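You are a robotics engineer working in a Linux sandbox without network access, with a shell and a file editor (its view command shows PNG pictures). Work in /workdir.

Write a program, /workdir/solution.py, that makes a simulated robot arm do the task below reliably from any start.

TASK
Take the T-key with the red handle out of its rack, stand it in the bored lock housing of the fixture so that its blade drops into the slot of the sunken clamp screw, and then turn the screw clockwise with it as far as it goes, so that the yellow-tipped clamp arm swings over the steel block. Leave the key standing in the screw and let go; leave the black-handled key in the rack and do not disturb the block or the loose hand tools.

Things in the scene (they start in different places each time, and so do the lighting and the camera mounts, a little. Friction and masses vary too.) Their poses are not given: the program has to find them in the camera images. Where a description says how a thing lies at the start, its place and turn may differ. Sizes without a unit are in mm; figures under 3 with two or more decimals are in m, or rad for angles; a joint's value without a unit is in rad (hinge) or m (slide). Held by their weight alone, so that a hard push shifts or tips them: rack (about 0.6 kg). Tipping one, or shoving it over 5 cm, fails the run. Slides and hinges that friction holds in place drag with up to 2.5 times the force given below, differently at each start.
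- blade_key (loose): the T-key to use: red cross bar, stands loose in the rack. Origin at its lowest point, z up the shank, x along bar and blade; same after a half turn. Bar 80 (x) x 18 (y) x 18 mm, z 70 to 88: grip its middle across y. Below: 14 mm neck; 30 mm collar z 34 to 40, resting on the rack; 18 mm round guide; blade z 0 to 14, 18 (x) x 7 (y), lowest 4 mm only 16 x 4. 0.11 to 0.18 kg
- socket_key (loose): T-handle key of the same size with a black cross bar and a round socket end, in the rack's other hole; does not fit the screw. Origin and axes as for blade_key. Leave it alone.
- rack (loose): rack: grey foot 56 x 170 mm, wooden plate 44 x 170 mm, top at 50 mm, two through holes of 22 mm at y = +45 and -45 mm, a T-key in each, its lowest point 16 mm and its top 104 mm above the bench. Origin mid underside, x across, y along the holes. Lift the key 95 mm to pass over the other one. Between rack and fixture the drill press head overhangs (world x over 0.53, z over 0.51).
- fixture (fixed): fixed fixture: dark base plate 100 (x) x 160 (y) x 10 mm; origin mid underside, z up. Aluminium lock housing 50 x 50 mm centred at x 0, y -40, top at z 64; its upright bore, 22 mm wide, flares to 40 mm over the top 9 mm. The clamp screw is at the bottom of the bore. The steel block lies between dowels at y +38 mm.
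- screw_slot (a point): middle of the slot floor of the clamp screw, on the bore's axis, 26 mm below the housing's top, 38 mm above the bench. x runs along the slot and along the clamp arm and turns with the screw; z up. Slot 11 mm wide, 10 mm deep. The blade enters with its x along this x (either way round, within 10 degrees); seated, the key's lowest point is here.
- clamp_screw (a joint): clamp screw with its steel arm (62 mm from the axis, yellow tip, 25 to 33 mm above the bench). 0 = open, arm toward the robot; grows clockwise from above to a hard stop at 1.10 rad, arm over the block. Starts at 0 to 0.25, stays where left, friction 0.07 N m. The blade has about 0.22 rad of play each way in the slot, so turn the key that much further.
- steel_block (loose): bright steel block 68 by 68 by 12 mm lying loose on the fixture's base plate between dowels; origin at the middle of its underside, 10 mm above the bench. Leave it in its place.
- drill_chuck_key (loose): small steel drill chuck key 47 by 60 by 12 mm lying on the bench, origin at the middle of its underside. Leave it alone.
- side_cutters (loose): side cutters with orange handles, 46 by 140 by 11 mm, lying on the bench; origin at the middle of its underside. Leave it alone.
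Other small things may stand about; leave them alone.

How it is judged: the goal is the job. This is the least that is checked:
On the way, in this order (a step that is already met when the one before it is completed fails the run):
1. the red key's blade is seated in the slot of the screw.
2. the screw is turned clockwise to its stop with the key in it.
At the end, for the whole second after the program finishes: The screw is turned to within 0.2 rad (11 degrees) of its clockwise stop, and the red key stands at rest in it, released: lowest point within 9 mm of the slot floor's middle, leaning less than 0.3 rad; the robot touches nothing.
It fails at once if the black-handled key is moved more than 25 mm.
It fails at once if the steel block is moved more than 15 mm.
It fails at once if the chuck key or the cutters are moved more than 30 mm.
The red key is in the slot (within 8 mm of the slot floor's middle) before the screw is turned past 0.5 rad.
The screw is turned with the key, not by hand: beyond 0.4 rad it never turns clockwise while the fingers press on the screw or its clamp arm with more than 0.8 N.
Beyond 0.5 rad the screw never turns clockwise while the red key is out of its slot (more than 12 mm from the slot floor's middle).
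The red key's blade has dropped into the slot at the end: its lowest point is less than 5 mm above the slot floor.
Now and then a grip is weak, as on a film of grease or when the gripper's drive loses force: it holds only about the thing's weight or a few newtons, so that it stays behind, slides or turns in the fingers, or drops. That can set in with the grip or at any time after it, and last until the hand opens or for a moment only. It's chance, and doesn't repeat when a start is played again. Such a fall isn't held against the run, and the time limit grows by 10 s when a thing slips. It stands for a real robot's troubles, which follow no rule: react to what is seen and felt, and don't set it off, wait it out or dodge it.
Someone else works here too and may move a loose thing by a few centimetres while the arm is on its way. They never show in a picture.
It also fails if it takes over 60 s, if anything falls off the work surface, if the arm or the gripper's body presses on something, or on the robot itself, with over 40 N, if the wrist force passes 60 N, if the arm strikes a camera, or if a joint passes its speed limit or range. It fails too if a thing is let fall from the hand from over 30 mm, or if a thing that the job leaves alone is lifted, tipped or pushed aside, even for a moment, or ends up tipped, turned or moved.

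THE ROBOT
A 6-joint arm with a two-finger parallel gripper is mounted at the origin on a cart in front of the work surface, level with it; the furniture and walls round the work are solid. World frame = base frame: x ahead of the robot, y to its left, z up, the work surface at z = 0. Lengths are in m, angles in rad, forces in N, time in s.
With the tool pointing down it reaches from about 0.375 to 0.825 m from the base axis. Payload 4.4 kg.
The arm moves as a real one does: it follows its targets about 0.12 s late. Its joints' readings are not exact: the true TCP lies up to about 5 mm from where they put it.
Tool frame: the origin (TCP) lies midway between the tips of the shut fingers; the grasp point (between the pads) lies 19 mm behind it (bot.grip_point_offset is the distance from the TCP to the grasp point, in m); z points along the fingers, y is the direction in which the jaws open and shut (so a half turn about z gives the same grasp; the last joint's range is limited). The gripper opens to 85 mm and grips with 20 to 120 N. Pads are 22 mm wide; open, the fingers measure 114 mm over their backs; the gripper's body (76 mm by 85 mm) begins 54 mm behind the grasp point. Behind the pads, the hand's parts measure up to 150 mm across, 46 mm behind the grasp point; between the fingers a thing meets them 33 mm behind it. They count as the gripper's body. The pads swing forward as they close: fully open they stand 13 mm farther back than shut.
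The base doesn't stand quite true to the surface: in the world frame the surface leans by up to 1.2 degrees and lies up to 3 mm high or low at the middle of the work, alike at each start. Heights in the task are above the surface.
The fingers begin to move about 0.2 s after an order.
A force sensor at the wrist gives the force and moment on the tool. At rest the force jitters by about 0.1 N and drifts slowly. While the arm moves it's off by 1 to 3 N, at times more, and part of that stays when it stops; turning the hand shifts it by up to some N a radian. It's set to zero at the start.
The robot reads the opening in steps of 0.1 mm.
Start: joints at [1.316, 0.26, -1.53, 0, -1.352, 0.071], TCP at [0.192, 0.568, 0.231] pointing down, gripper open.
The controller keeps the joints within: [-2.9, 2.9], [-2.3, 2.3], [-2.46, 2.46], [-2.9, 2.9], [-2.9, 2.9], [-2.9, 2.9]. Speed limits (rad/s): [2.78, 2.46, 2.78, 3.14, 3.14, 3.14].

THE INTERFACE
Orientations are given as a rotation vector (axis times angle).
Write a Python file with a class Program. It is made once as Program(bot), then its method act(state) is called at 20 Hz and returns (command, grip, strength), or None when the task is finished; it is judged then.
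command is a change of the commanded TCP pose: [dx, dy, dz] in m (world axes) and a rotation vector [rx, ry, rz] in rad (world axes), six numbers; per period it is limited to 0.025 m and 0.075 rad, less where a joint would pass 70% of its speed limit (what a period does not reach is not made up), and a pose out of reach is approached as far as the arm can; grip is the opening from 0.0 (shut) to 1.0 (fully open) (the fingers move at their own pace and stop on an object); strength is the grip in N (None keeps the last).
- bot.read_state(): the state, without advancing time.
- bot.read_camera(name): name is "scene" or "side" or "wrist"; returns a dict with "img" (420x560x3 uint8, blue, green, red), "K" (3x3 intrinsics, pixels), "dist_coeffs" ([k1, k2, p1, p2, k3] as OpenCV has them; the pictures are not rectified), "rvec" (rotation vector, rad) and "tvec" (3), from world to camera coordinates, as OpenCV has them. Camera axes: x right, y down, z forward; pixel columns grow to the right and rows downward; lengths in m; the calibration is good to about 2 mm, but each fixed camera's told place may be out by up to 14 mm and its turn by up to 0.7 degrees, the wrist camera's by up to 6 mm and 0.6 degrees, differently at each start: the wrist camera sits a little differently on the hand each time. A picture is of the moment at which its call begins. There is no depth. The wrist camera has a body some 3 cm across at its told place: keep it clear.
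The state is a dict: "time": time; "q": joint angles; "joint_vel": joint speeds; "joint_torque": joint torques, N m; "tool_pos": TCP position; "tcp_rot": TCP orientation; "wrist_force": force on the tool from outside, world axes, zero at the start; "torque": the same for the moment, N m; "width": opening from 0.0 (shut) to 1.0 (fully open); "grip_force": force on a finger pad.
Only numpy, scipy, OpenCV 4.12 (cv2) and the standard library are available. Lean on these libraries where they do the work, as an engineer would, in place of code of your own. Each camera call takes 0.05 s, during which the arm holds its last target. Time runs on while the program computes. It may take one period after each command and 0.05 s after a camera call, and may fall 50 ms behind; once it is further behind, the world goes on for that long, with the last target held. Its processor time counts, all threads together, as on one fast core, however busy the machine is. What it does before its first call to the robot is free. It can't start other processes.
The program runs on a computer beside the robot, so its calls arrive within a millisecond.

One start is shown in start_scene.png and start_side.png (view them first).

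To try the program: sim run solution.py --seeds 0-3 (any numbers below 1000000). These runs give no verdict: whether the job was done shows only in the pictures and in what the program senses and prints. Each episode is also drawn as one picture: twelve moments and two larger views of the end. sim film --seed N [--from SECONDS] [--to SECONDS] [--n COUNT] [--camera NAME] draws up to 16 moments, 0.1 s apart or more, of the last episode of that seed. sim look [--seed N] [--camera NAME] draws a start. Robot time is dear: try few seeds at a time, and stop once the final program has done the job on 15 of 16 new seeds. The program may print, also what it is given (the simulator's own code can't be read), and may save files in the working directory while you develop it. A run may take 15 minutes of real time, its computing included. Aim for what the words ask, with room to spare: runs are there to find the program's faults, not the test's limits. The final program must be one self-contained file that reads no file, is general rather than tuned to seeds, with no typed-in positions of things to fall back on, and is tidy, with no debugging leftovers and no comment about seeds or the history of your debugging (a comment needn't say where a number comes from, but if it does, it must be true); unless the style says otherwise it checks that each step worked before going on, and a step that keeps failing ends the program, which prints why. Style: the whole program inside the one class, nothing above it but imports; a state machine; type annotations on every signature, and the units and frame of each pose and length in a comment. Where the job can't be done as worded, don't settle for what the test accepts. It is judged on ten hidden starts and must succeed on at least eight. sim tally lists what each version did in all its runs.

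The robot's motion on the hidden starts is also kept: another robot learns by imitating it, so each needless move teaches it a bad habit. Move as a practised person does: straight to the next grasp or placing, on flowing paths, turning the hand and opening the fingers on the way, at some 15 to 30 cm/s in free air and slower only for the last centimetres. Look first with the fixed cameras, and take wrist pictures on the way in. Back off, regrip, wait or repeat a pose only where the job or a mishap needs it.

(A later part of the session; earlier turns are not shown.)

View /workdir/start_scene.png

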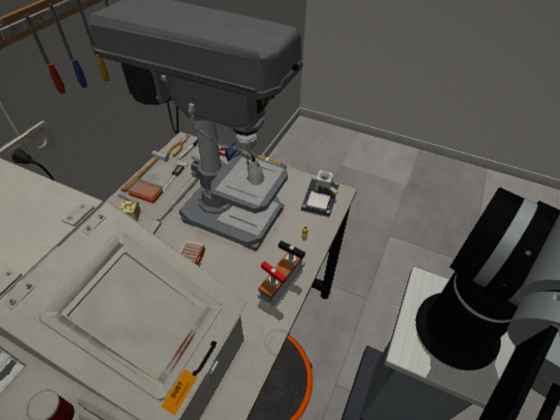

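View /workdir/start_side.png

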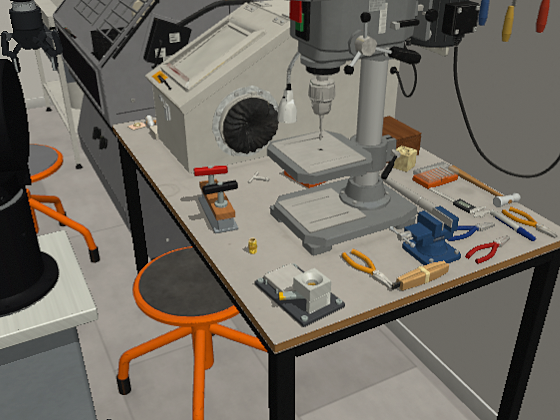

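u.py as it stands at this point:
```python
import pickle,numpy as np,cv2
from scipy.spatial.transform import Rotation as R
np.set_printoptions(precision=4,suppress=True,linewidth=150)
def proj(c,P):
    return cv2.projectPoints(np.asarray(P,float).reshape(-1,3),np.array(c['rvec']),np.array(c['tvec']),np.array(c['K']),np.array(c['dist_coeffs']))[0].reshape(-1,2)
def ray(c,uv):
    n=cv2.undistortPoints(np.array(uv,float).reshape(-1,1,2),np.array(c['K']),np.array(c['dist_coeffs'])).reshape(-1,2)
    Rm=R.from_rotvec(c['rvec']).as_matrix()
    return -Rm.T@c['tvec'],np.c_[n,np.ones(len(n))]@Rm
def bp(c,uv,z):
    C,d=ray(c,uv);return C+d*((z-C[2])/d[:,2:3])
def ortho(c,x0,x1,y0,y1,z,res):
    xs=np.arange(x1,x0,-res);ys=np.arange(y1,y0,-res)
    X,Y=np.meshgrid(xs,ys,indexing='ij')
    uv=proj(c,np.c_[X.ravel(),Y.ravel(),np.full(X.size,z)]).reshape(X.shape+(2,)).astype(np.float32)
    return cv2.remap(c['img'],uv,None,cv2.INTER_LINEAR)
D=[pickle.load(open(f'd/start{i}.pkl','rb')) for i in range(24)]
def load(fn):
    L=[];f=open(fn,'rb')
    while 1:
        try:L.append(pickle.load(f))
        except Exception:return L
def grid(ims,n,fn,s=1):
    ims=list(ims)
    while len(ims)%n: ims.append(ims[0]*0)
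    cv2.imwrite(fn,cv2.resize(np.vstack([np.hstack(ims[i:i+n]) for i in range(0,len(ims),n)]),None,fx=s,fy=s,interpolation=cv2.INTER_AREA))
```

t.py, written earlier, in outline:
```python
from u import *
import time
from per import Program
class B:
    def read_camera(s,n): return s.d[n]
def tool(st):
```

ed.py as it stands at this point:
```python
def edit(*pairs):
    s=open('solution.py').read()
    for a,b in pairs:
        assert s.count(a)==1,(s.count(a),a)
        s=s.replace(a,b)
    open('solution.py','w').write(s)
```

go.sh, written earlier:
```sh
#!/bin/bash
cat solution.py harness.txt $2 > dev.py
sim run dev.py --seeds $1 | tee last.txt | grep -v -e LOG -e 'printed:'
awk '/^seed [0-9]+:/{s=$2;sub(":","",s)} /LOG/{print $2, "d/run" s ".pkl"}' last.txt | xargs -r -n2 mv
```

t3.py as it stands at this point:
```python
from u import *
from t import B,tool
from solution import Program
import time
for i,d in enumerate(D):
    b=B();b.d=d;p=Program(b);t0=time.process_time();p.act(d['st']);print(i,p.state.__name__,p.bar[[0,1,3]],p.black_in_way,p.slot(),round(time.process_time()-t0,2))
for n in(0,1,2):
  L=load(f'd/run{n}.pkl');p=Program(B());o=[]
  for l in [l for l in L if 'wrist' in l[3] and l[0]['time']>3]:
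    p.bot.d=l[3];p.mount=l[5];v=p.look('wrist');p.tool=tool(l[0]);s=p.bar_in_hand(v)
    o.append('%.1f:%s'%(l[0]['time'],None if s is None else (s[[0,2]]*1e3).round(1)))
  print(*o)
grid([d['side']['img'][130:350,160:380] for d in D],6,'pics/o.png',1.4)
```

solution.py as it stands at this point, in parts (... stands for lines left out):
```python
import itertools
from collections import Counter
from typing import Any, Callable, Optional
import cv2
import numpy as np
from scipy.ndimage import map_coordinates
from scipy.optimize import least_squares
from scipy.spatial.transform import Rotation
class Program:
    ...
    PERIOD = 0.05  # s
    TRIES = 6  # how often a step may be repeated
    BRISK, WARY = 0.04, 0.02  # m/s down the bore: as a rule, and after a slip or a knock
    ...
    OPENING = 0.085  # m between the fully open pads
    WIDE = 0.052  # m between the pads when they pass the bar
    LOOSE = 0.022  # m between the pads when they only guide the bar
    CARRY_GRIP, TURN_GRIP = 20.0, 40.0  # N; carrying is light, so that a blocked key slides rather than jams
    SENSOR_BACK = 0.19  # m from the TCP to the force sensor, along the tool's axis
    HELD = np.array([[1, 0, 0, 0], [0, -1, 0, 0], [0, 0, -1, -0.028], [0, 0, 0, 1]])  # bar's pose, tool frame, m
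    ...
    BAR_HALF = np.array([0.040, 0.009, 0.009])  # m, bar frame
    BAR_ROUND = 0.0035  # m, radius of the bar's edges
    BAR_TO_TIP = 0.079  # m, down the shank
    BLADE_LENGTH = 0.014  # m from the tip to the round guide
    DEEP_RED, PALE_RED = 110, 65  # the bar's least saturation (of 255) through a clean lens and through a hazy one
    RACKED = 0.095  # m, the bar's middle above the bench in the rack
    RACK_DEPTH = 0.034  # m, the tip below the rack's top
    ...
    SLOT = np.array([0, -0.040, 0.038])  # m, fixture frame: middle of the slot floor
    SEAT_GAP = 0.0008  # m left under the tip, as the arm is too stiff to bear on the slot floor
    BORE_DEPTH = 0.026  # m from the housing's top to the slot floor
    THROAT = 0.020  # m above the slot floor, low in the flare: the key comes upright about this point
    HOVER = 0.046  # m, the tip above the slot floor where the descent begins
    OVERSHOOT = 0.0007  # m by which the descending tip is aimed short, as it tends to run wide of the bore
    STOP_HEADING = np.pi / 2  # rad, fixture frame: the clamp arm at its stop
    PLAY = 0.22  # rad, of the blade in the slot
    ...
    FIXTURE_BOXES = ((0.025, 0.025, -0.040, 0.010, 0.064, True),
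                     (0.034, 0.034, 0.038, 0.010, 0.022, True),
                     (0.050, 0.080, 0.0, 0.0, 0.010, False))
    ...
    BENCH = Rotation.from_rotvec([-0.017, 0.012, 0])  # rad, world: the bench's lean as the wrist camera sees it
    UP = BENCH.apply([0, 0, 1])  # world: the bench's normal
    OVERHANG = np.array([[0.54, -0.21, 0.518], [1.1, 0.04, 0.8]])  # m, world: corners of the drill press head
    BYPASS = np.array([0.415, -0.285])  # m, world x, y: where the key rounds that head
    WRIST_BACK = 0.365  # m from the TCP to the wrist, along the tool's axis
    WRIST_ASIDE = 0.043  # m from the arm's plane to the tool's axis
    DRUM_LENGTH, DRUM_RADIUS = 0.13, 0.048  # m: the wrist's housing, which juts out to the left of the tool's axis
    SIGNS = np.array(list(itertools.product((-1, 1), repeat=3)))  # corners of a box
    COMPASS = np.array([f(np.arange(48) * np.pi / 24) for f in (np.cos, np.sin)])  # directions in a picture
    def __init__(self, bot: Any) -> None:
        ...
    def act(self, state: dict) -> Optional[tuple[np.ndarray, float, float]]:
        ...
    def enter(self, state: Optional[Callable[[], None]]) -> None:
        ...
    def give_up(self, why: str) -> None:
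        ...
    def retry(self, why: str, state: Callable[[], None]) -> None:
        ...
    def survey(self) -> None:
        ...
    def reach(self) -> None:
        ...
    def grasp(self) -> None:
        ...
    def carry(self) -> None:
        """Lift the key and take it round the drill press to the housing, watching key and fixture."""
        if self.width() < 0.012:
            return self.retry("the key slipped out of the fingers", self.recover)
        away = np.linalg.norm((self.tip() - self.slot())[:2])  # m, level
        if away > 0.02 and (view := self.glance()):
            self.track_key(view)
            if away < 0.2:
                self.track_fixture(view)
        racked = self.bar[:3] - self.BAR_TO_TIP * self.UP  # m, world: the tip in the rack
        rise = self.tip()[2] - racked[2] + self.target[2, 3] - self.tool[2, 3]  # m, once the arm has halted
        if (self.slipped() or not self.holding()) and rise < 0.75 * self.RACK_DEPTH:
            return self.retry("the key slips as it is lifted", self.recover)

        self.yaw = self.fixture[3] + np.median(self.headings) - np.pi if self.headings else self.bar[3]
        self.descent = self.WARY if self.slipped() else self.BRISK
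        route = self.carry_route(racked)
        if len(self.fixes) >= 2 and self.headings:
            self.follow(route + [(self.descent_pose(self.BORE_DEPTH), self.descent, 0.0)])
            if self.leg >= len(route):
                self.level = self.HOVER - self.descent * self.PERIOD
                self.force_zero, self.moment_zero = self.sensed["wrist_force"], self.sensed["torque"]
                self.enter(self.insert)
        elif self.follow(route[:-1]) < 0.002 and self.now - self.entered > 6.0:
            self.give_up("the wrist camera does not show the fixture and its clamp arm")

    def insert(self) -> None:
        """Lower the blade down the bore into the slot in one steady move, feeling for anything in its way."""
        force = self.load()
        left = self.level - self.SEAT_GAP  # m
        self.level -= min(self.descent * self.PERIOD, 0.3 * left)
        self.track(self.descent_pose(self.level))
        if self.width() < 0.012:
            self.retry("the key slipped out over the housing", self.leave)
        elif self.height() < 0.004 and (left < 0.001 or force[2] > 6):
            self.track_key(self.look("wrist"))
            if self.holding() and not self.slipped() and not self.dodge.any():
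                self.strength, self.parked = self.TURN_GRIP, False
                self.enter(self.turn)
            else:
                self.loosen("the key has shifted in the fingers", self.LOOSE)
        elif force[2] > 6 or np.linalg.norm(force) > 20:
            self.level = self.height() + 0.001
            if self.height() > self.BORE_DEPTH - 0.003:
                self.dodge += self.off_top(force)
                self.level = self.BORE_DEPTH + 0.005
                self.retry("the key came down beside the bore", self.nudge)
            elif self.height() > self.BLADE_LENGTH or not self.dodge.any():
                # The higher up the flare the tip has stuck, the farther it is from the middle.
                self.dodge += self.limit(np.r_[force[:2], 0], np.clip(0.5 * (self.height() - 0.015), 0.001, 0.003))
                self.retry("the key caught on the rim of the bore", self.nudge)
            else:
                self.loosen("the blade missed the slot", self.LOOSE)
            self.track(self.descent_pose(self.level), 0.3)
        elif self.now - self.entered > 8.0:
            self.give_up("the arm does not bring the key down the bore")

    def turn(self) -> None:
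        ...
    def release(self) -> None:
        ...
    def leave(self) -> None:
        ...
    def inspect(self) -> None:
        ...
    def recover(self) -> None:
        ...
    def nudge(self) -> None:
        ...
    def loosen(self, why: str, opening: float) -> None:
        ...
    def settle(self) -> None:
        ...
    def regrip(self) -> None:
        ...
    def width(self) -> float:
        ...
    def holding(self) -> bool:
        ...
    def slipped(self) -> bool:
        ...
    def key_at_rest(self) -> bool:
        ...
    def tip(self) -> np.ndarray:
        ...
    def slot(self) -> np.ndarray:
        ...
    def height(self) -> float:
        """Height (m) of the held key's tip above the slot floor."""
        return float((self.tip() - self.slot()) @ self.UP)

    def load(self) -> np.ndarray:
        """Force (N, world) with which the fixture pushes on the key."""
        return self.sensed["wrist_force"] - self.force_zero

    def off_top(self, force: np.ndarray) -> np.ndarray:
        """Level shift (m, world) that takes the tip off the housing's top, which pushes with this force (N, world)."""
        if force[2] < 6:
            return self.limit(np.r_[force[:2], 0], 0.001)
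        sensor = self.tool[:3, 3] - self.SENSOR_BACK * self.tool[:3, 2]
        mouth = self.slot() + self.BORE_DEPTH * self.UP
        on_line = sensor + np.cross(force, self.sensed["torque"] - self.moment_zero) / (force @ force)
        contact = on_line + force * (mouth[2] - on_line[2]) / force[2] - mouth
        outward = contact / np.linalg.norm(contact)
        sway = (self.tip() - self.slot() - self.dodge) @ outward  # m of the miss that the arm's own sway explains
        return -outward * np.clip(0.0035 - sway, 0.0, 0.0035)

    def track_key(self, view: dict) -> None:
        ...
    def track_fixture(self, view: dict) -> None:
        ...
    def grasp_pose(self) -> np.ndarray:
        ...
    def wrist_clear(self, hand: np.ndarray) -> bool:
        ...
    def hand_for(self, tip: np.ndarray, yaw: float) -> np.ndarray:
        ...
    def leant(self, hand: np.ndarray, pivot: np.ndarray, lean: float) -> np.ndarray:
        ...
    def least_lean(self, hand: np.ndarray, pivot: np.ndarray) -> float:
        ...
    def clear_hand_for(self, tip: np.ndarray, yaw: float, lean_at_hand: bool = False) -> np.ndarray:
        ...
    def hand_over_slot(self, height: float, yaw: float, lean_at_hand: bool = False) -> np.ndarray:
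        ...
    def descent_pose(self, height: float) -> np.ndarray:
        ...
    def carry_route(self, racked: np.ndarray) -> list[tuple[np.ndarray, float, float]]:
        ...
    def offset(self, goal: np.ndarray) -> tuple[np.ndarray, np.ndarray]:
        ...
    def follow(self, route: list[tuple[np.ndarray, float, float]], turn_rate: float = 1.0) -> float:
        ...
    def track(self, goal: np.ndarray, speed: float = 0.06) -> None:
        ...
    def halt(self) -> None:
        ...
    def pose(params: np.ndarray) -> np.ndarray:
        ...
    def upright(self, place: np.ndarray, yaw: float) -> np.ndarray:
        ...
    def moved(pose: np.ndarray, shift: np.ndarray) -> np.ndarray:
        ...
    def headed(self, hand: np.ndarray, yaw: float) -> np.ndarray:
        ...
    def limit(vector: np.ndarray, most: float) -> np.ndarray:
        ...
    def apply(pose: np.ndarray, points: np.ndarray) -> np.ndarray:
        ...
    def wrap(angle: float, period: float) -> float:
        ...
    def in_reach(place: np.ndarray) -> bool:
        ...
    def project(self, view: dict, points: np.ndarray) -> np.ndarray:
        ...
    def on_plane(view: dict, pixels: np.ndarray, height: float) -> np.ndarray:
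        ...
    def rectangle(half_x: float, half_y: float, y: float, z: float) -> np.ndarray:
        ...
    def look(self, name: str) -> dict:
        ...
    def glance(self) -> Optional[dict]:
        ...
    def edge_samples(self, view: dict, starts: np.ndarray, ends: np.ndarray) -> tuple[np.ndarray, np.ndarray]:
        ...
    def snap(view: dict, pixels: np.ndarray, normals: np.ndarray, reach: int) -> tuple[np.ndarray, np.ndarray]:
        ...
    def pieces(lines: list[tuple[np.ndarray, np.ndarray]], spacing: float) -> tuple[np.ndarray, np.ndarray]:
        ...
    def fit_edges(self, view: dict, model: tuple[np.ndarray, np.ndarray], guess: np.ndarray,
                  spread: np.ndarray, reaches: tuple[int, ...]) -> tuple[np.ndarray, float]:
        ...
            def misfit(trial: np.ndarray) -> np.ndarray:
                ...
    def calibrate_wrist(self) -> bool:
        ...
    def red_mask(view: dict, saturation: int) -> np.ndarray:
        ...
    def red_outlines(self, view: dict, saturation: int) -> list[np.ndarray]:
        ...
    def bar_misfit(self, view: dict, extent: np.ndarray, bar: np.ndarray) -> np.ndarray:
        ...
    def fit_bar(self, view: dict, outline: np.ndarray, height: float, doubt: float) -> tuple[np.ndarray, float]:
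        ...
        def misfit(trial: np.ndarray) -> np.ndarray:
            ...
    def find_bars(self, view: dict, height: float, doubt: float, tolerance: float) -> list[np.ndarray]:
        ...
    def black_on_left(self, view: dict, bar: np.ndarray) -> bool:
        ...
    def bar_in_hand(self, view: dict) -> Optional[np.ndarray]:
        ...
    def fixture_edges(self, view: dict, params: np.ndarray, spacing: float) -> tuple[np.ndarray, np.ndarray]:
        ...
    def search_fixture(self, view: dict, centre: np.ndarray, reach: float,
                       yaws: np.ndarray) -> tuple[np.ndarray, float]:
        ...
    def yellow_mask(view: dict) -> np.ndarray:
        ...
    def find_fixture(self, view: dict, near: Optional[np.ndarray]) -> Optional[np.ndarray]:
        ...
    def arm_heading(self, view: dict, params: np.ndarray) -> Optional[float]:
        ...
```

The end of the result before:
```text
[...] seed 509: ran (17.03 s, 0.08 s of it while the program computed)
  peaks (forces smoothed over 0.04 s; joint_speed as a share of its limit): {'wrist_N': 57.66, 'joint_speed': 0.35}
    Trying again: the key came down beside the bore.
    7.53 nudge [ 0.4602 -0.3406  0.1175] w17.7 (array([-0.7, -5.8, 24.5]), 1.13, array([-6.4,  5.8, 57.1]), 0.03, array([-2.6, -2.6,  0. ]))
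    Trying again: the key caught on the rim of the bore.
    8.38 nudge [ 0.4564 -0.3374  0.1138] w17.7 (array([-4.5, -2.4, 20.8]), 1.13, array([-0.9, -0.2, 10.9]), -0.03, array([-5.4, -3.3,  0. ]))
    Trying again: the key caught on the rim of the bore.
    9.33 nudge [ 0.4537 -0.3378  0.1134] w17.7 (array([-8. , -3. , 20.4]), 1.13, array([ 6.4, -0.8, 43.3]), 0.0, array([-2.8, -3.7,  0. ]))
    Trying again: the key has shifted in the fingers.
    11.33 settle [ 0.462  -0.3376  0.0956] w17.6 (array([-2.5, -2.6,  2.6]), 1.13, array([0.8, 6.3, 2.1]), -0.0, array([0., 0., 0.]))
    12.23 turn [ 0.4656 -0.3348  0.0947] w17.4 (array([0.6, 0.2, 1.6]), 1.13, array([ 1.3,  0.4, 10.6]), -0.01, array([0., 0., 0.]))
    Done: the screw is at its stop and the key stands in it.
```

```bash
cd /workdir && python3 - <<'E'
from u import *
from t import tool
from solution import Program
p=Program(None)
for n in(507,508,509,403,11,2):
  L=load(f'd/run{n}.pkl');p.fixture=L[-1][7];z=[l for l in L if l[2]=='carry'][-1][0]
  for i in range(len(L)-2):
    if L[i][2]=='insert' and L[i+1][2]=='nudge':
      o=[]
      for l in L[i:i+2]:
        p.tool=T=tool(l[0]);p.held=l[6];F=l[0]['wrist_force']-z['wrist_force'];M=l[0]['torque']-z['torque']
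        q=T[:3,3]-.19*T[:3,2]+np.cross(F,M)/(F@F);m=p.slot()+.023*p.UP;c=q+F*(m[2]-q[2])/F[2]-m
        o+=['| tip',((p.tip()-p.slot())*1e3).round(1),'F',F.round(1),'c',(c[:2]*1e3).round(0)]
      print(n,*o)
E
```

```text
507 | tip [ 7.3 -1.8 24.5] F [-0.7  0.8  9.9] c [ 6. -6.] | tip [ 7.4 -2.5 23.2] F [-9.   4.7 58.1] c [14. -7.]
507 | tip [ 3.3 -0.3 22.7] F [-0.1  2.5 14.7] c [ 4. -1.] | tip [ 3.2 -0.7 21.6] F [-1.6 -0.3 -0.4] c [-61. -45.]
507 | tip [ 2.2  4.3 18.9] F [-0.5 -3.1 42.8] c [-1. 16.] | tip [ 3.   3.5 18.1] F [-1.7 -1.  33.5] c [-5. 14.]
508 | tip [-4.9  2.4 25.6] F [-2.2  1.6 38.9] c [-7.  3.] | tip [-4.3  1.8 24.4] F [ 1.6 -1.9 -0.1] c [-92.  82.]
508 | tip [-5.2  2.5 25.4] F [ 0.3  0.4 40.8] c [-10.   8.] | tip [-5.6  1.6 23.5] F [ 2.6 -1.5 -2.6] c [ 12. -39.]
508 | tip [-4.3  1.3 22. ] F [-1.  -0.5 19.4] c [-5.  2.] | tip [-3.6  0.8 21.5] F [-4.5  0.9 29.8] c [-3.  5.]
508 | tip [-6.  -0.4 21.5] F [ 4.5  1.8 42.6] c [-7.  0.] | tip [-6.1 -1.3 20.8] F [ 4.2  4.3 46.2] c [-8. -1.]
508 | tip [-2.   3.2 21.7] F [-1.  -1.8 16. ] c [-2.  3.] | tip [-1.9  3.1 20.5] F [ 1.1 -1.   0.8] c [ 39. -55.]
509 | tip [-0.7 -5.8 24.5] F [-6.4  5.8 57.1] c [  2. -11.] | tip [-0.4 -6.6 23.6] F [-10.5   6.2  60.2] c [  9. -10.]
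509 | tip [-4.5 -2.4 20.8] F [-0.9 -0.2 10.9] c [ 2. 20.] | tip [-3.8 -2.6 20.7] F [-1.6  0.2  9.3] c [-3. 16.]
509 | tip [-8.  -3.  20.4] F [ 6.4 -0.8 43.3] c [-9.  5.] | tip [-7.6 -3.5 19.9] F [ 4.3  2.  47.9] c [-9.  3.]
403 | tip [ 0.9  0.6 18.1] F [-6.6  1.7 21.4] c [25. -2.] | tip [ 1.   0.4 16.2] F [-3.5  0.4 -2.4] c [-161.   16.]
11 | tip [ 1.8  4.8 22. ] F [-2.2  0.1 14.9] c [28.  2.] | tip [ 2.4  4.1 20.8] F [-5.4  1.4 37. ] c [9. 4.]
11 | tip [-0.   5.  21.8] F [-0.1 -3.2 24.3] c [16.  2.] | tip [-0.   3.8 20.6] F [-1.6 -0.1 52.8] c [5. 7.]
2 | tip [-2.8  3.9 21. ] F [ 0.7  0.5 20.4] c [-10.   4.] | tip [-2.3  3.6 20.6] F [-1.1  1.8 26.7] c [-10.   6.]
2 | tip [-2.   5.9 21.2] F [ 2.6 -4.6 12.2] c [-5.  0.] | tip [-2.1  5.9 19.9] F [ 1.3 -5.8 54.8] c [-3.  8.]
```

```bash
cd /workdir && python3 - <<'E'
from ed import edit
s=open('solution.py').read()
a=s.index("            self.level = self.height() + 0.001\n");b=s.index("            else:\n                self.loosen(\"the blade missed")
edit((s[a:b],'''            self.level = self.height() + (0.004 if self.height() > self.THROAT else 0.001)
            if self.height() > self.BLADE_LENGTH or not self.dodge.any():
                self.dodge += self.off_rim(force)
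                self.retry("the key caught on the rim of the bore", self.nudge)
'''),
('''    def off_top(self, force: np.ndarray) -> np.ndarray:
        """Level shift (m, world) that takes the tip off the housing's top, which''','''    def off_rim(self, force: np.ndarray) -> np.ndarray:
        """Level shift (m, world) that takes the key off the bore's rim, which'''),
("mouth = self.slot() + self.BORE_DEPTH * self.UP","mouth = self.slot() + (self.BORE_DEPTH + self.THROAT) / 2 * self.UP"),
('''        return -outward * np.clip(0.0035 - sway, 0.0, 0.0035)
''','''        miss = 0.5 * (self.height() - 0.015)  # m; the higher up the flare the tip sticks, the farther out it is
        return -outward * np.clip(miss - sway, 0.001, 0.003)
'''),
('''        self.descent = self.WARY if self.slipped() else self.BRISK
''',''),
('''        if (self.slipped() or not self.holding()) and rise < 0.75 * self.RACK_DEPTH:
            return self.retry("the key slips as it is lifted", self.recover)
''','''        if self.slipped() or not self.holding():
            if rise < 0.75 * self.RACK_DEPTH:
                return self.retry("the key slips as it is lifted", self.recover)
            self.descent = self.WARY
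'''))
E
awk 'length>120' solution.py
i=0; for d in "0.007,-0.003" "-0.006,0.002" "-0.002,-0.006"; do printf "    def survey(s):\n        _Base.survey(s);s.dodge=np.array([$d,0.]);s.descent=s.WARY\n" > f2.txt; s=$((507+i)); i=$((i+1)); ./go.sh $s-$s f2.txt | grep -e 'seed.*: ' -e peaks -e Try -e Done -e Stop -e nudge | grep -v drawn | cut -c1-190; done
```

```text
seed 507: ran (17.0 s, 0.1 s of it while the program computed)
  peaks (forces smoothed over 0.04 s; joint_speed as a share of its limit): {'wrist_N': 37.49, 'joint_speed': 0.35}
    Trying again: the key caught on the rim of the bore.
    8.45 nudge [ 0.4858 -0.2972  0.1107] w17.6 (array([ 7.1, -2.3, 18. ]), 1.1, array([-4.6,  2.8, 33.3]), 0.03, array([ 5.4, -2.5, -0. ]))
    Trying again: the key caught on the rim of the bore.
    8.75 nudge [ 0.488  -0.2984  0.1109] w17.6 (array([ 7.8, -2.5, 24.4]), 1.1, array([-3.9,  1.3, 20.3]), 0.01, array([ 3.1, -2.7, -0. ]))
    Trying again: the key caught on the rim of the bore.
    9.55 nudge [ 0.4819 -0.2985  0.1099] w17.6 (array([ 2.3, -2. , 22.9]), 1.1, array([-6.5,  5.1, 34. ]), 0.06, array([ 0.6, -0.9, -0. ]))
    Trying again: the key has shifted in the fingers.
    Done: the screw is at its stop and the key stands in it.
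seed 508: ran (13.24 s, 0.14 s of it while the program computed)
  peaks (forces smoothed over 0.04 s; joint_speed as a share of its limit): {'wrist_N': 43.32, 'joint_speed': 0.24}
    Trying again: the key caught on the rim of the bore.
    7.84 nudge [ 0.4767 -0.3222  0.1184] w17.7 (array([-5.7,  2.7, 26.2]), 1.16, array([-1.9,  1.1, 24.2]), 0.03, array([-4.6, -0.7, -0. ]))
    Trying again: the key caught on the rim of the bore.
    8.49 nudge [ 0.4762 -0.3249  0.1175] w17.7 (array([-6.1,  0.1, 25.3]), 1.16, array([-1.2,  0.6, 59.3]), 0.01, array([-2.8, -3. , -0. ]))
    Trying again: the key caught on the rim of the bore.
    9.34 nudge [ 0.4781 -0.3278  0.1138] w17.7 (array([-4.7, -2.8, 21.6]), 1.16, array([-0.1, -0.8, 33.7]), -0.0, array([-1.7, -4.8, -0. ]))
    Trying again: the key caught on the rim of the bore.
    9.99 nudge [ 0.4797 -0.3291  0.1133] w17.7 (array([-3.4, -4.1, 21. ]), 1.16, array([ 2.7,  3.1, 34.5]), 0.05, array([-1. , -6.4, -0. ]))
    Trying again: the key caught on the rim of the bore.
    10.74 nudge [ 0.4803 -0.3308  0.113 ] w17.7 (array([-2.7, -5.8, 20.8]), 1.16, array([ 0.9,  2.6, 38.5]), 0.05, array([-0.3, -7.7, -0. ]))
    Trying again: the key caught on the rim of the bore.
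    11.34 nudge [ 0.4813 -0.3317  0.1131] w17.7 (array([-1.7, -6.7, 20.9]), 1.16, array([ 3. ,  0.6, 25.3]), 0.0, array([ 0.8, -8.2,  0. ]))
    Stopped: the key caught on the rim of the bore, 7 times.
seed 509: ran (17.8 s, 0.1 s of it while the program computed)
  peaks (forces smoothed over 0.04 s; joint_speed as a share of its limit): {'wrist_N': 30.44, 'joint_speed': 0.35}
    Trying again: the key caught on the rim of the bore.
    8.10 nudge [ 0.4588 -0.3399  0.1179] w17.7 (array([-1.9, -5.1, 25. ]), 1.13, array([-1.8,  2.2,  9. ]), -0.02, array([-3.4, -3.3,  0. ]))
    Trying again: the key caught on the rim of the bore.
    8.80 nudge [ 0.4556 -0.3378  0.1141] w17.7 (array([-5.3, -2.9, 21.2]), 1.13, array([ 1.4,  5. , 34.8]), 0.04, array([-2.3, -3.3,  0. ]))
    Trying again: the key caught on the rim of the bore.
    9.60 nudge [ 0.4568 -0.3364  0.1141] w17.7 (array([-4.4, -1.5, 21.1]), 1.13, array([ 4.3,  0.3, 21.3]), -0.05, array([-0.9, -3. , -0. ]))
    Trying again: the key caught on the rim of the bore.
    10.50 nudge [ 0.4581 -0.3373  0.1136] w17.7 (array([-3.1, -2.3, 20.6]), 1.13, array([ 0.7,  3. , 23.3]), 0.0, array([ 0.3, -2. , -0. ]))
    Trying again: the key has shifted in the fingers.
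    Done: the screw is at its stop and the key stands in it.
```

```bash
cd /workdir && python3 - <<'E'
from u import *
from t import tool
from solution import Program
p=Program(None);A=[]
for n in(507,508,509,403,11,2):
  L=load(f'd/run{n}.pkl');p.fixture=L[-1][7];z=[l for l in L if l[2]=='carry'][-1][0];F0,M0=z['wrist_force'].copy(),z['torque'].copy();p.held=[l for l in L if l[2]=='carry'][-1][6]
  for i,l in enumerate(L[:-1]):
    if l[2] not in('insert','nudge'):continue
    s=l[0];p.tool=T=tool(s)
    if l[2]=='insert' and L[i+1][2]=='nudge':
        def con(F,M):
            q=T[:3,3]-.19*T[:3,2]+np.cross(F,M)/(F@F);m=p.slot()+.023*p.UP;return (q+F*(m[2]-q[2])/F[2]-m)[:2]
        F=s['wrist_force']-F0;c0=con(s['wrist_force']-z['wrist_force'],s['torque']-z['torque']);c=con(F,s['torque']-M0);f=-F[:2]/F[2];e=(p.tip()-p.slot())[:2]-[.3,.4]
        cs=[v@e/np.linalg.norm(v)/np.linalg.norm(e) for v in(c0,c,f,c/.012+f/.12)];A.append(cs)
        print(n,(e*1e3).round(1),'Fz %.0f'%F[2],'c0',(c0*1e3).round(),'c',(c*1e3).round(),'f',f.round(2),np.round(cs,2))
    if np.linalg.norm(s['wrist_force']-F0)<3: F0+=.25*(s['wrist_force']-F0);M0+=.25*(s['torque']-M0)
print(np.mean(A,0),np.min(A,0))
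E
```

```text
507 [-292.9 -402.3] Fz 33 c0 [18. -6.] c [18. -8.] f [ 0.14 -0.1 ] [-0.31 -0.19 -0.02 -0.11]
507 [-290.7 -403.7] Fz 20 c0 [16.  1.] c [14. -4.] f [ 0.19 -0.09] [-0.66 -0.35 -0.2  -0.27]
507 [-295.8 -403.4] Fz 34 c0 [ 13. -10.] c [ 10. -10.] f [ 0.18 -0.15] [-0.    0.15  0.06  0.1 ]
508 [-305.7 -397.3] Fz 24 c0 [-6. 13.] c [-7.  4.] f [ 0.08 -0.08] [-0.43  0.15  0.13  0.63]
508 [-306.1 -399.9] Fz 59 c0 [-6.  8.] c [-8.  4.] f [ 0.02 -0.03] [-0.24  0.19  0.37  0.44]
508 [-304.7 -402.8] Fz 33 c0 [-3.  6.] c [-4. -1.] f [ 0.03 -0.01] [-0.37  0.75 -0.37  1.  ]
508 [-303.4 -404.1] Fz 34 c0 [-3.  7.] c [-4. -1.] f [-0.07 -0.13] [-0.52  0.78  0.99  1.  ]
508 [-302.7 -405.8] Fz 38 c0 [-4.  6.] c [-6.  1.] f [-0.02 -0.09] [-0.38  0.47  0.93  0.99]
508 [-301.7 -406.7] Fz 25 c0 [-3.  2.] c [-5. -6.] f [-0.12 -0.05] [0.15 1.   0.85 0.93]
509 [-301.9 -405.1] Fz 10 c0 [ 24. -45.] c [ 11. -21.] f [ 0.15 -0.14] [0.43 0.42 0.09 0.27]
509 [-305.3 -402.9] Fz 36 c0 [-6.  0.] c [-10.   4.] f [-0.05 -0.12] [0.6  0.23 0.97 0.89]
509 [-304.4 -401.5] Fz 22 c0 [-11.  -3.] c [-16.   1.] f [-0.19  0.01] [0.77 0.54 0.58 0.56]
509 [-303.1 -402.3] Fz 24 c0 [-3. -3.] c [-10.  -0.] f [-0.05 -0.11] [0.97 0.6  0.98 0.96]
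403 [-299.1 -399.4] Fz 21 c0 [25. -2.] c [17. -1.] f [ 0.3  -0.08] [-0.53 -0.53 -0.38 -0.44]
11 [-298.2 -395.2] Fz 15 c0 [28.  2.] c [ 3. 11.] f [0.05 0.03] [-0.66 -0.92 -0.95 -0.99]
11 [-300. -395.] Fz 24 c0 [16.  2.] c [3. 5.] f [-0.04  0.13] [-0.69 -0.99 -0.58 -0.74]
2 [-302.8 -396.1] Fz 19 c0 [-10.   4.] c [-6.  5.] f [-0.   -0.04] [ 0.28 -0.02  0.79  0.43]
2 [-302.  -394.1] Fz 11 c0 [-5.  0.] c [-1. -3.] f [-0.13  0.27] [ 0.54  0.9  -0.44 -0.39]
[-0.0578  0.1757  0.2116  0.2915] [-0.6918 -0.9908 -0.9462 -0.9885]
```

```bash
cd /workdir && python3 - <<'E'
from ed import edit
edit(('''        force = self.load()
        left =''','''        force = self.load()
        if np.linalg.norm(force) < 3 and self.height() > self.BORE_DEPTH:
            self.force_zero = self.force_zero + 0.25 * force
            self.moment_zero = 0.75 * self.moment_zero + 0.25 * self.sensed["torque"]
        left ='''),
('''        outward = contact / np.linalg.norm(contact)
''','''        if self.height() < self.BORE_DEPTH - 0.0025:  # in the flare the push itself also points to the middle
            contact[:2] -= 0.1 * force[:2] / force[2]
        outward = contact / np.linalg.norm(contact)
'''),
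("self.SENSOR_BACK * self.tool[:3, 2]\n","self.SENSOR_BACK * self.tool[:3, 2]  # m, world, as the next three\n"))
E
i=0; for d in "0.007,-0.003" "-0.006,0.002" "-0.002,-0.006"; do printf "    def survey(s):\n        _Base.survey(s);s.dodge=np.array([$d,0.]);s.descent=s.WARY\n" > f2.txt; s=$((507+i)); i=$((i+1)); ./go.sh $s-$s f2.txt | grep -e 'seed.*: ' -e peaks -e Done -e Stop -e nudge | grep -v drawn | cut -c1-190; done
```

```text
seed 507: ran (16.19 s, 0.09 s of it while the program computed)
  peaks (forces smoothed over 0.04 s; joint_speed as a share of its limit): {'wrist_N': 37.48, 'joint_speed': 0.35}
    8.14 nudge [ 0.4846 -0.2971  0.1167] w17.7 (array([ 7.1, -2.2, 24.1]), 1.1, array([-4. ,  3.8, 32.4]), 0.03, array([ 4.8, -1. ,  0. ]))
    8.94 nudge [ 0.4803 -0.2958  0.1124] w17.7 (array([ 2.2, -0.7, 19.8]), 1.1, array([-4.9,  4.9, 22.9]), 0.07, array([2.6, 1.1, 0. ]))
    Done: the screw is at its stop and the key stands in it.
seed 508: ran (16.91 s, 0.16 s of it while the program computed)
  peaks (forces smoothed over 0.04 s; joint_speed as a share of its limit): {'wrist_N': 30.24, 'joint_speed': 0.35}
    7.86 nudge [ 0.4767 -0.3222  0.1183] w17.7 (array([-5.7,  2.7, 26.2]), 1.16, array([-1.9,  1.6, 22.7]), 0.02, array([-3.9, -0.1,  0. ]))
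    8.76 nudge [ 0.4765 -0.3246  0.1181] w17.7 (array([-5.6,  0.4, 26. ]), 1.16, array([-0.7,  3.6, 29.5]), 0.04, array([-1.1, -1.4,  0. ]))
    9.61 nudge [ 0.4799 -0.3265  0.1139] w17.7 (array([-3. , -1.5, 21.7]), 1.16, array([-0.8,  0.1, 26.1]), -0.01, array([ 0.4, -2.2,  0. ]))
    Done: the screw is at its stop and the key stands in it.
seed 509: ran (18.67 s, 0.12 s of it while the program computed)
  peaks (forces smoothed over 0.04 s; joint_speed as a share of its limit): {'wrist_N': 34.53, 'joint_speed': 0.35}
    8.17 nudge [ 0.459  -0.3402  0.1173] w17.7 (array([-1.8, -5.3, 24.4]), 1.13, array([-4.2,  4.7, 32.5]), 0.01, array([-3.1, -3.2,  0. ]))
    8.92 nudge [ 0.4553 -0.3373  0.1142] w17.7 (array([-5.6, -2.4, 21.3]), 1.13, array([ 3.8,  2.4, 29.4]), 0.02, array([-2.2, -2.9,  0. ]))
    9.72 nudge [ 0.4569 -0.3353  0.1141] w17.7 (array([-4.3, -0.2, 21.1]), 1.13, array([ 1.7, -0.4, 20.2]), -0.04, array([-1.3, -3.3,  0. ]))
    10.62 nudge [ 0.4577 -0.3376  0.1135] w17.7 (array([-3.5, -2.6, 20.6]), 1.13, array([ 0.6,  2.9, 23.3]), 0.01, array([-0.3, -1. ,  0. ]))
    11.37 nudge [ 0.4607 -0.3335  0.113 ] w17.7 (array([-0.6,  1.4, 20. ]), 1.13, array([ 1.1, -0.1, 53.3]), -0.03, array([ 0.3, -1.8,  0. ]))
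    Done: the screw is at its stop and the key stands in it.
```

```bash
cd /workdir && awk 'length>120' solution.py; for c in $(grep -oP '^    \K[A-Z_]+(, [A-Z_]+)?(?= =)' solution.py | tr -d ',') $(grep -oP '^    def \K[a-z_]+' solution.py); do echo $c $(grep -c "self.$c\b" solution.py); done | awk '$2==0'; grep -n -i -e seed -e debug -e 'open(' solution.py; sim run solution.py --seeds 600-605 | grep -v -e printed: -e drawn
```

```text
__init__ 0
act 0
seed 600: ran (13.18 s, 0.18 s of it while the program computed)
  peaks (forces smoothed over 0.04 s; joint_speed as a share of its limit): {'wrist_N': 6.8, 'joint_speed': 0.35}
    Done: the screw is at its stop and the key stands in it.
seed 601: ran (13.34 s, 0.14 s of it while the program computed)
  peaks (forces smoothed over 0.04 s; joint_speed as a share of its limit): {'wrist_N': 10.91, 'joint_speed': 0.35}
    Done: the screw is at its stop and the key stands in it.
seed 602: ran (13.48 s, 0.08 s of it while the program computed)
  peaks (forces smoothed over 0.04 s; joint_speed as a share of its limit): {'wrist_N': 10.47, 'joint_speed': 0.35}
    Done: the screw is at its stop and the key stands in it.
seed 603: ran (13.42 s, 0.12 s of it while the program computed)
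  peaks (forces smoothed over 0.04 s; joint_speed as a share of its limit): {'wrist_N': 11.37, 'joint_speed': 0.35}
    Done: the screw is at its stop and the key stands in it.
seed 604: ran (13.08 s, 0.13 s of it while the program computed)
  peaks (forces smoothed over 0.04 s; joint_speed as a share of its limit): {'wrist_N': 10.77, 'joint_speed': 0.35}
    Done: the screw is at its stop and the key stands in it.
seed 605: ran (12.91 s, 0.06 s of it while the program computed)
  peaks (forces smoothed over 0.04 s; joint_speed as a share of its limit): {'wrist_N': 9.28, 'joint_speed': 0.35}
    Done: the screw is at its stop and the key stands in it.
6 run
```

```bash
cd /workdir && sim run solution.py --seeds 606-610 | grep -v -e printed: -e drawn
```

```text
seed 606: ran (12.93 s, 0.13 s of it while the program computed)
  peaks (forces smoothed over 0.04 s; joint_speed as a share of its limit): {'wrist_N': 10.14, 'joint_speed': 0.35}
    Done: the screw is at its stop and the key stands in it.
seed 607: ran (12.72 s, 0.12 s of it while the program computed)
  peaks (forces smoothed over 0.04 s; joint_speed as a share of its limit): {'wrist_N': 12.63, 'joint_speed': 0.35}
    Done: the screw is at its stop and the key stands in it.
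seed 608: ran (13.37 s, 0.12 s of it while the program computed)
  peaks (forces smoothed over 0.04 s; joint_speed as a share of its limit): {'wrist_N': 8.12, 'joint_speed': 0.35}
    Done: the screw is at its stop and the key stands in it.
seed 609: ran (13.48 s, 0.13 s of it while the program computed)
  peaks (forces smoothed over 0.04 s; joint_speed as a share of its limit): {'wrist_N': 11.93, 'joint_speed': 0.35}
    Done: the screw is at its stop and the key stands in it.
seed 610: ran (13.24 s, 0.14 s of it while the program computed)
  peaks (forces smoothed over 0.04 s; joint_speed as a share of its limit): {'wrist_N': 10.11, 'joint_speed': 0.35}
    Done: the screw is at its stop and the key stands in it.
5 run
```

```bash
cd /workdir && sim run solution.py --seeds 611-615 | grep -v -e printed: -e drawn; sim tally | tail -3; python3 - <<'E'
import glob,cv2
from u import grid
ims=[]
for s in range(600,616):
    im=cv2.imread(glob.glob(f'pics/film_*_{s}.png')[0]);a=im[790:1060,170:430];b=im[850:1030,780:1000]
    import numpy as np
    c=np.hstack([a,cv2.resize(b,(330,270))]);cv2.putText(c,str(s),(5,22),0,.7,(0,0,0),2);ims.append(c)
grid(ims,4,'pics/o.png',.8)
E
```

View /workdir/pics/o.png

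```text
seed 611: ran (12.89 s, 0.09 s of it while the program computed)
  peaks (forces smoothed over 0.04 s; joint_speed as a share of its limit): {'wrist_N': 14.06, 'joint_speed': 0.35}
    Done: the screw is at its stop and the key stands in it.
seed 612: ran (13.12 s, 0.12 s of it while the program computed)
  peaks (forces smoothed over 0.04 s; joint_speed as a share of its limit): {'wrist_N': 12.55, 'joint_speed': 0.35}
    Done: the screw is at its stop and the key stands in it.
seed 613: ran (13.14 s, 0.24 s of it while the program computed)
  peaks (forces smoothed over 0.04 s; joint_speed as a share of its limit): {'wrist_N': 13.15, 'joint_speed': 0.35}
    Done: the screw is at its stop and the key stands in it.
seed 614: ran (13.72 s, 0.12 s of it while the program computed)
  peaks (forces smoothed over 0.04 s; joint_speed as a share of its limit): {'wrist_N': 11.31, 'joint_speed': 0.35}
    Done: the screw is at its stop and the key stands in it.
seed 615: ran (13.19 s, 0.19 s of it while the program computed)
  peaks (forces smoothed over 0.04 s; joint_speed as a share of its limit): {'wrist_N': 15.67, 'joint_speed': 0.35}
    Done: the screw is at its stop and the key stands in it.
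5 run
version 36, dev.py: 1 runs, on seeds 508; peak wrist force 30 N, highest fall 0 mm, largest shift of a thing to be left alone 2 mm
version 37, dev.py: 1 runs, on seeds 509; peak wrist force 34 N, highest fall 0 mm, largest shift of a thing to be left alone 1 mm
version 38, solution.py as it stands: 16 runs, on seeds 600-615; peak wrist force 16 N, highest fall 0 mm, largest shift of a thing to be left alone 2 mm
```

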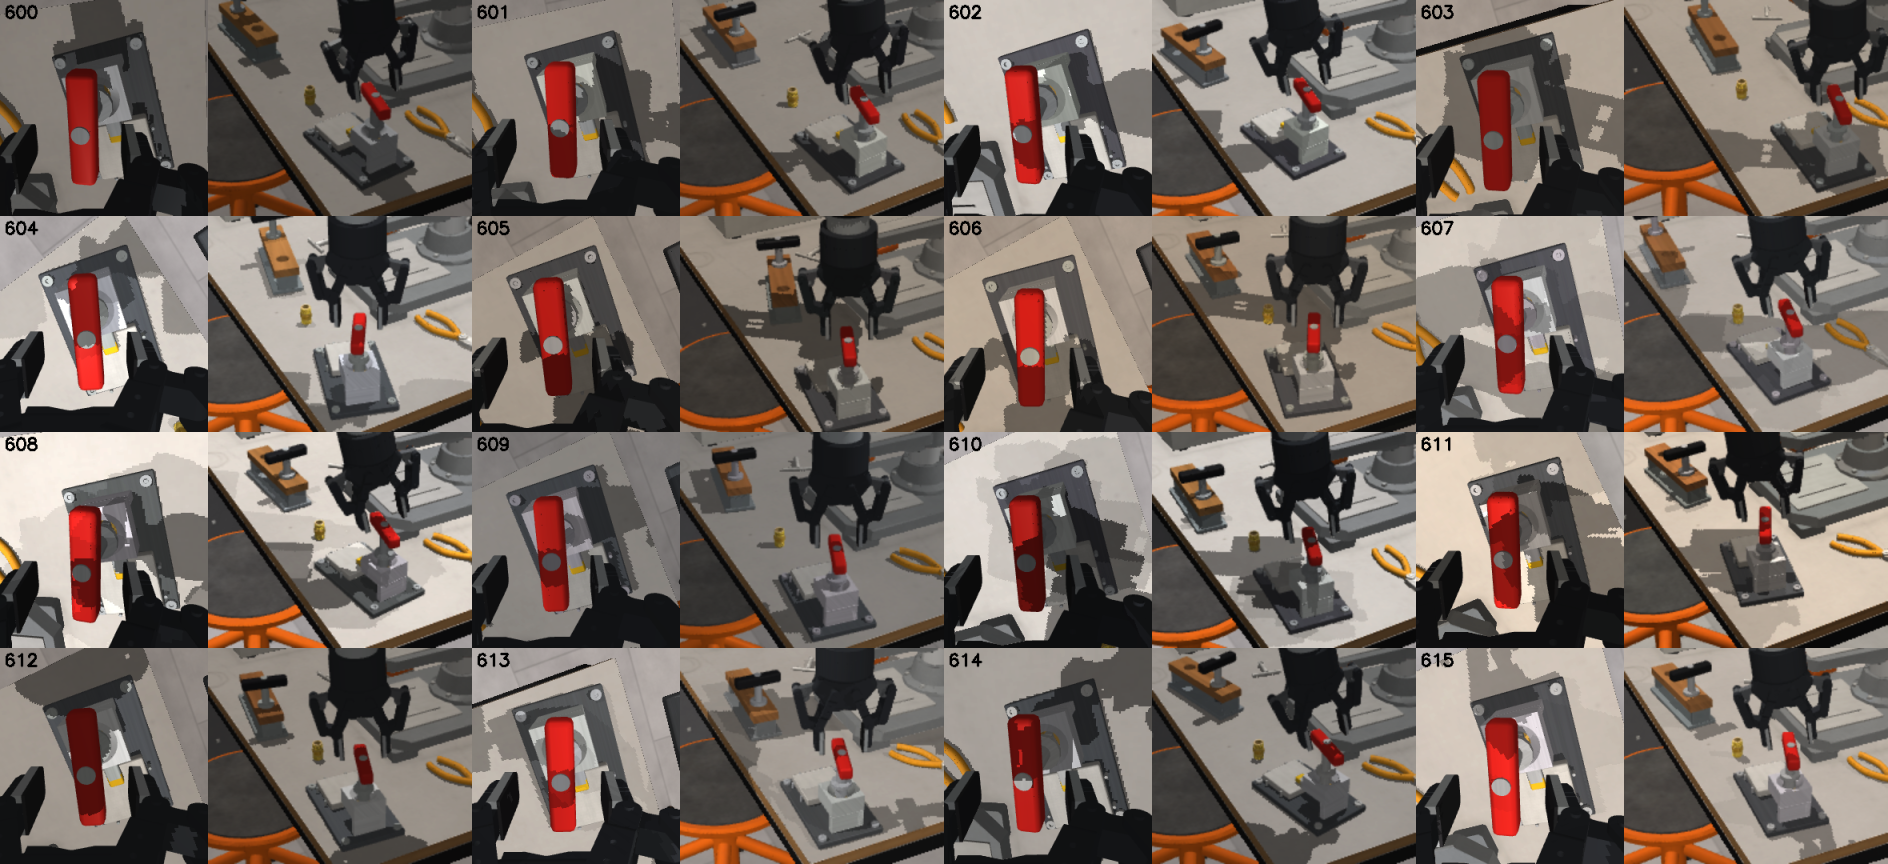

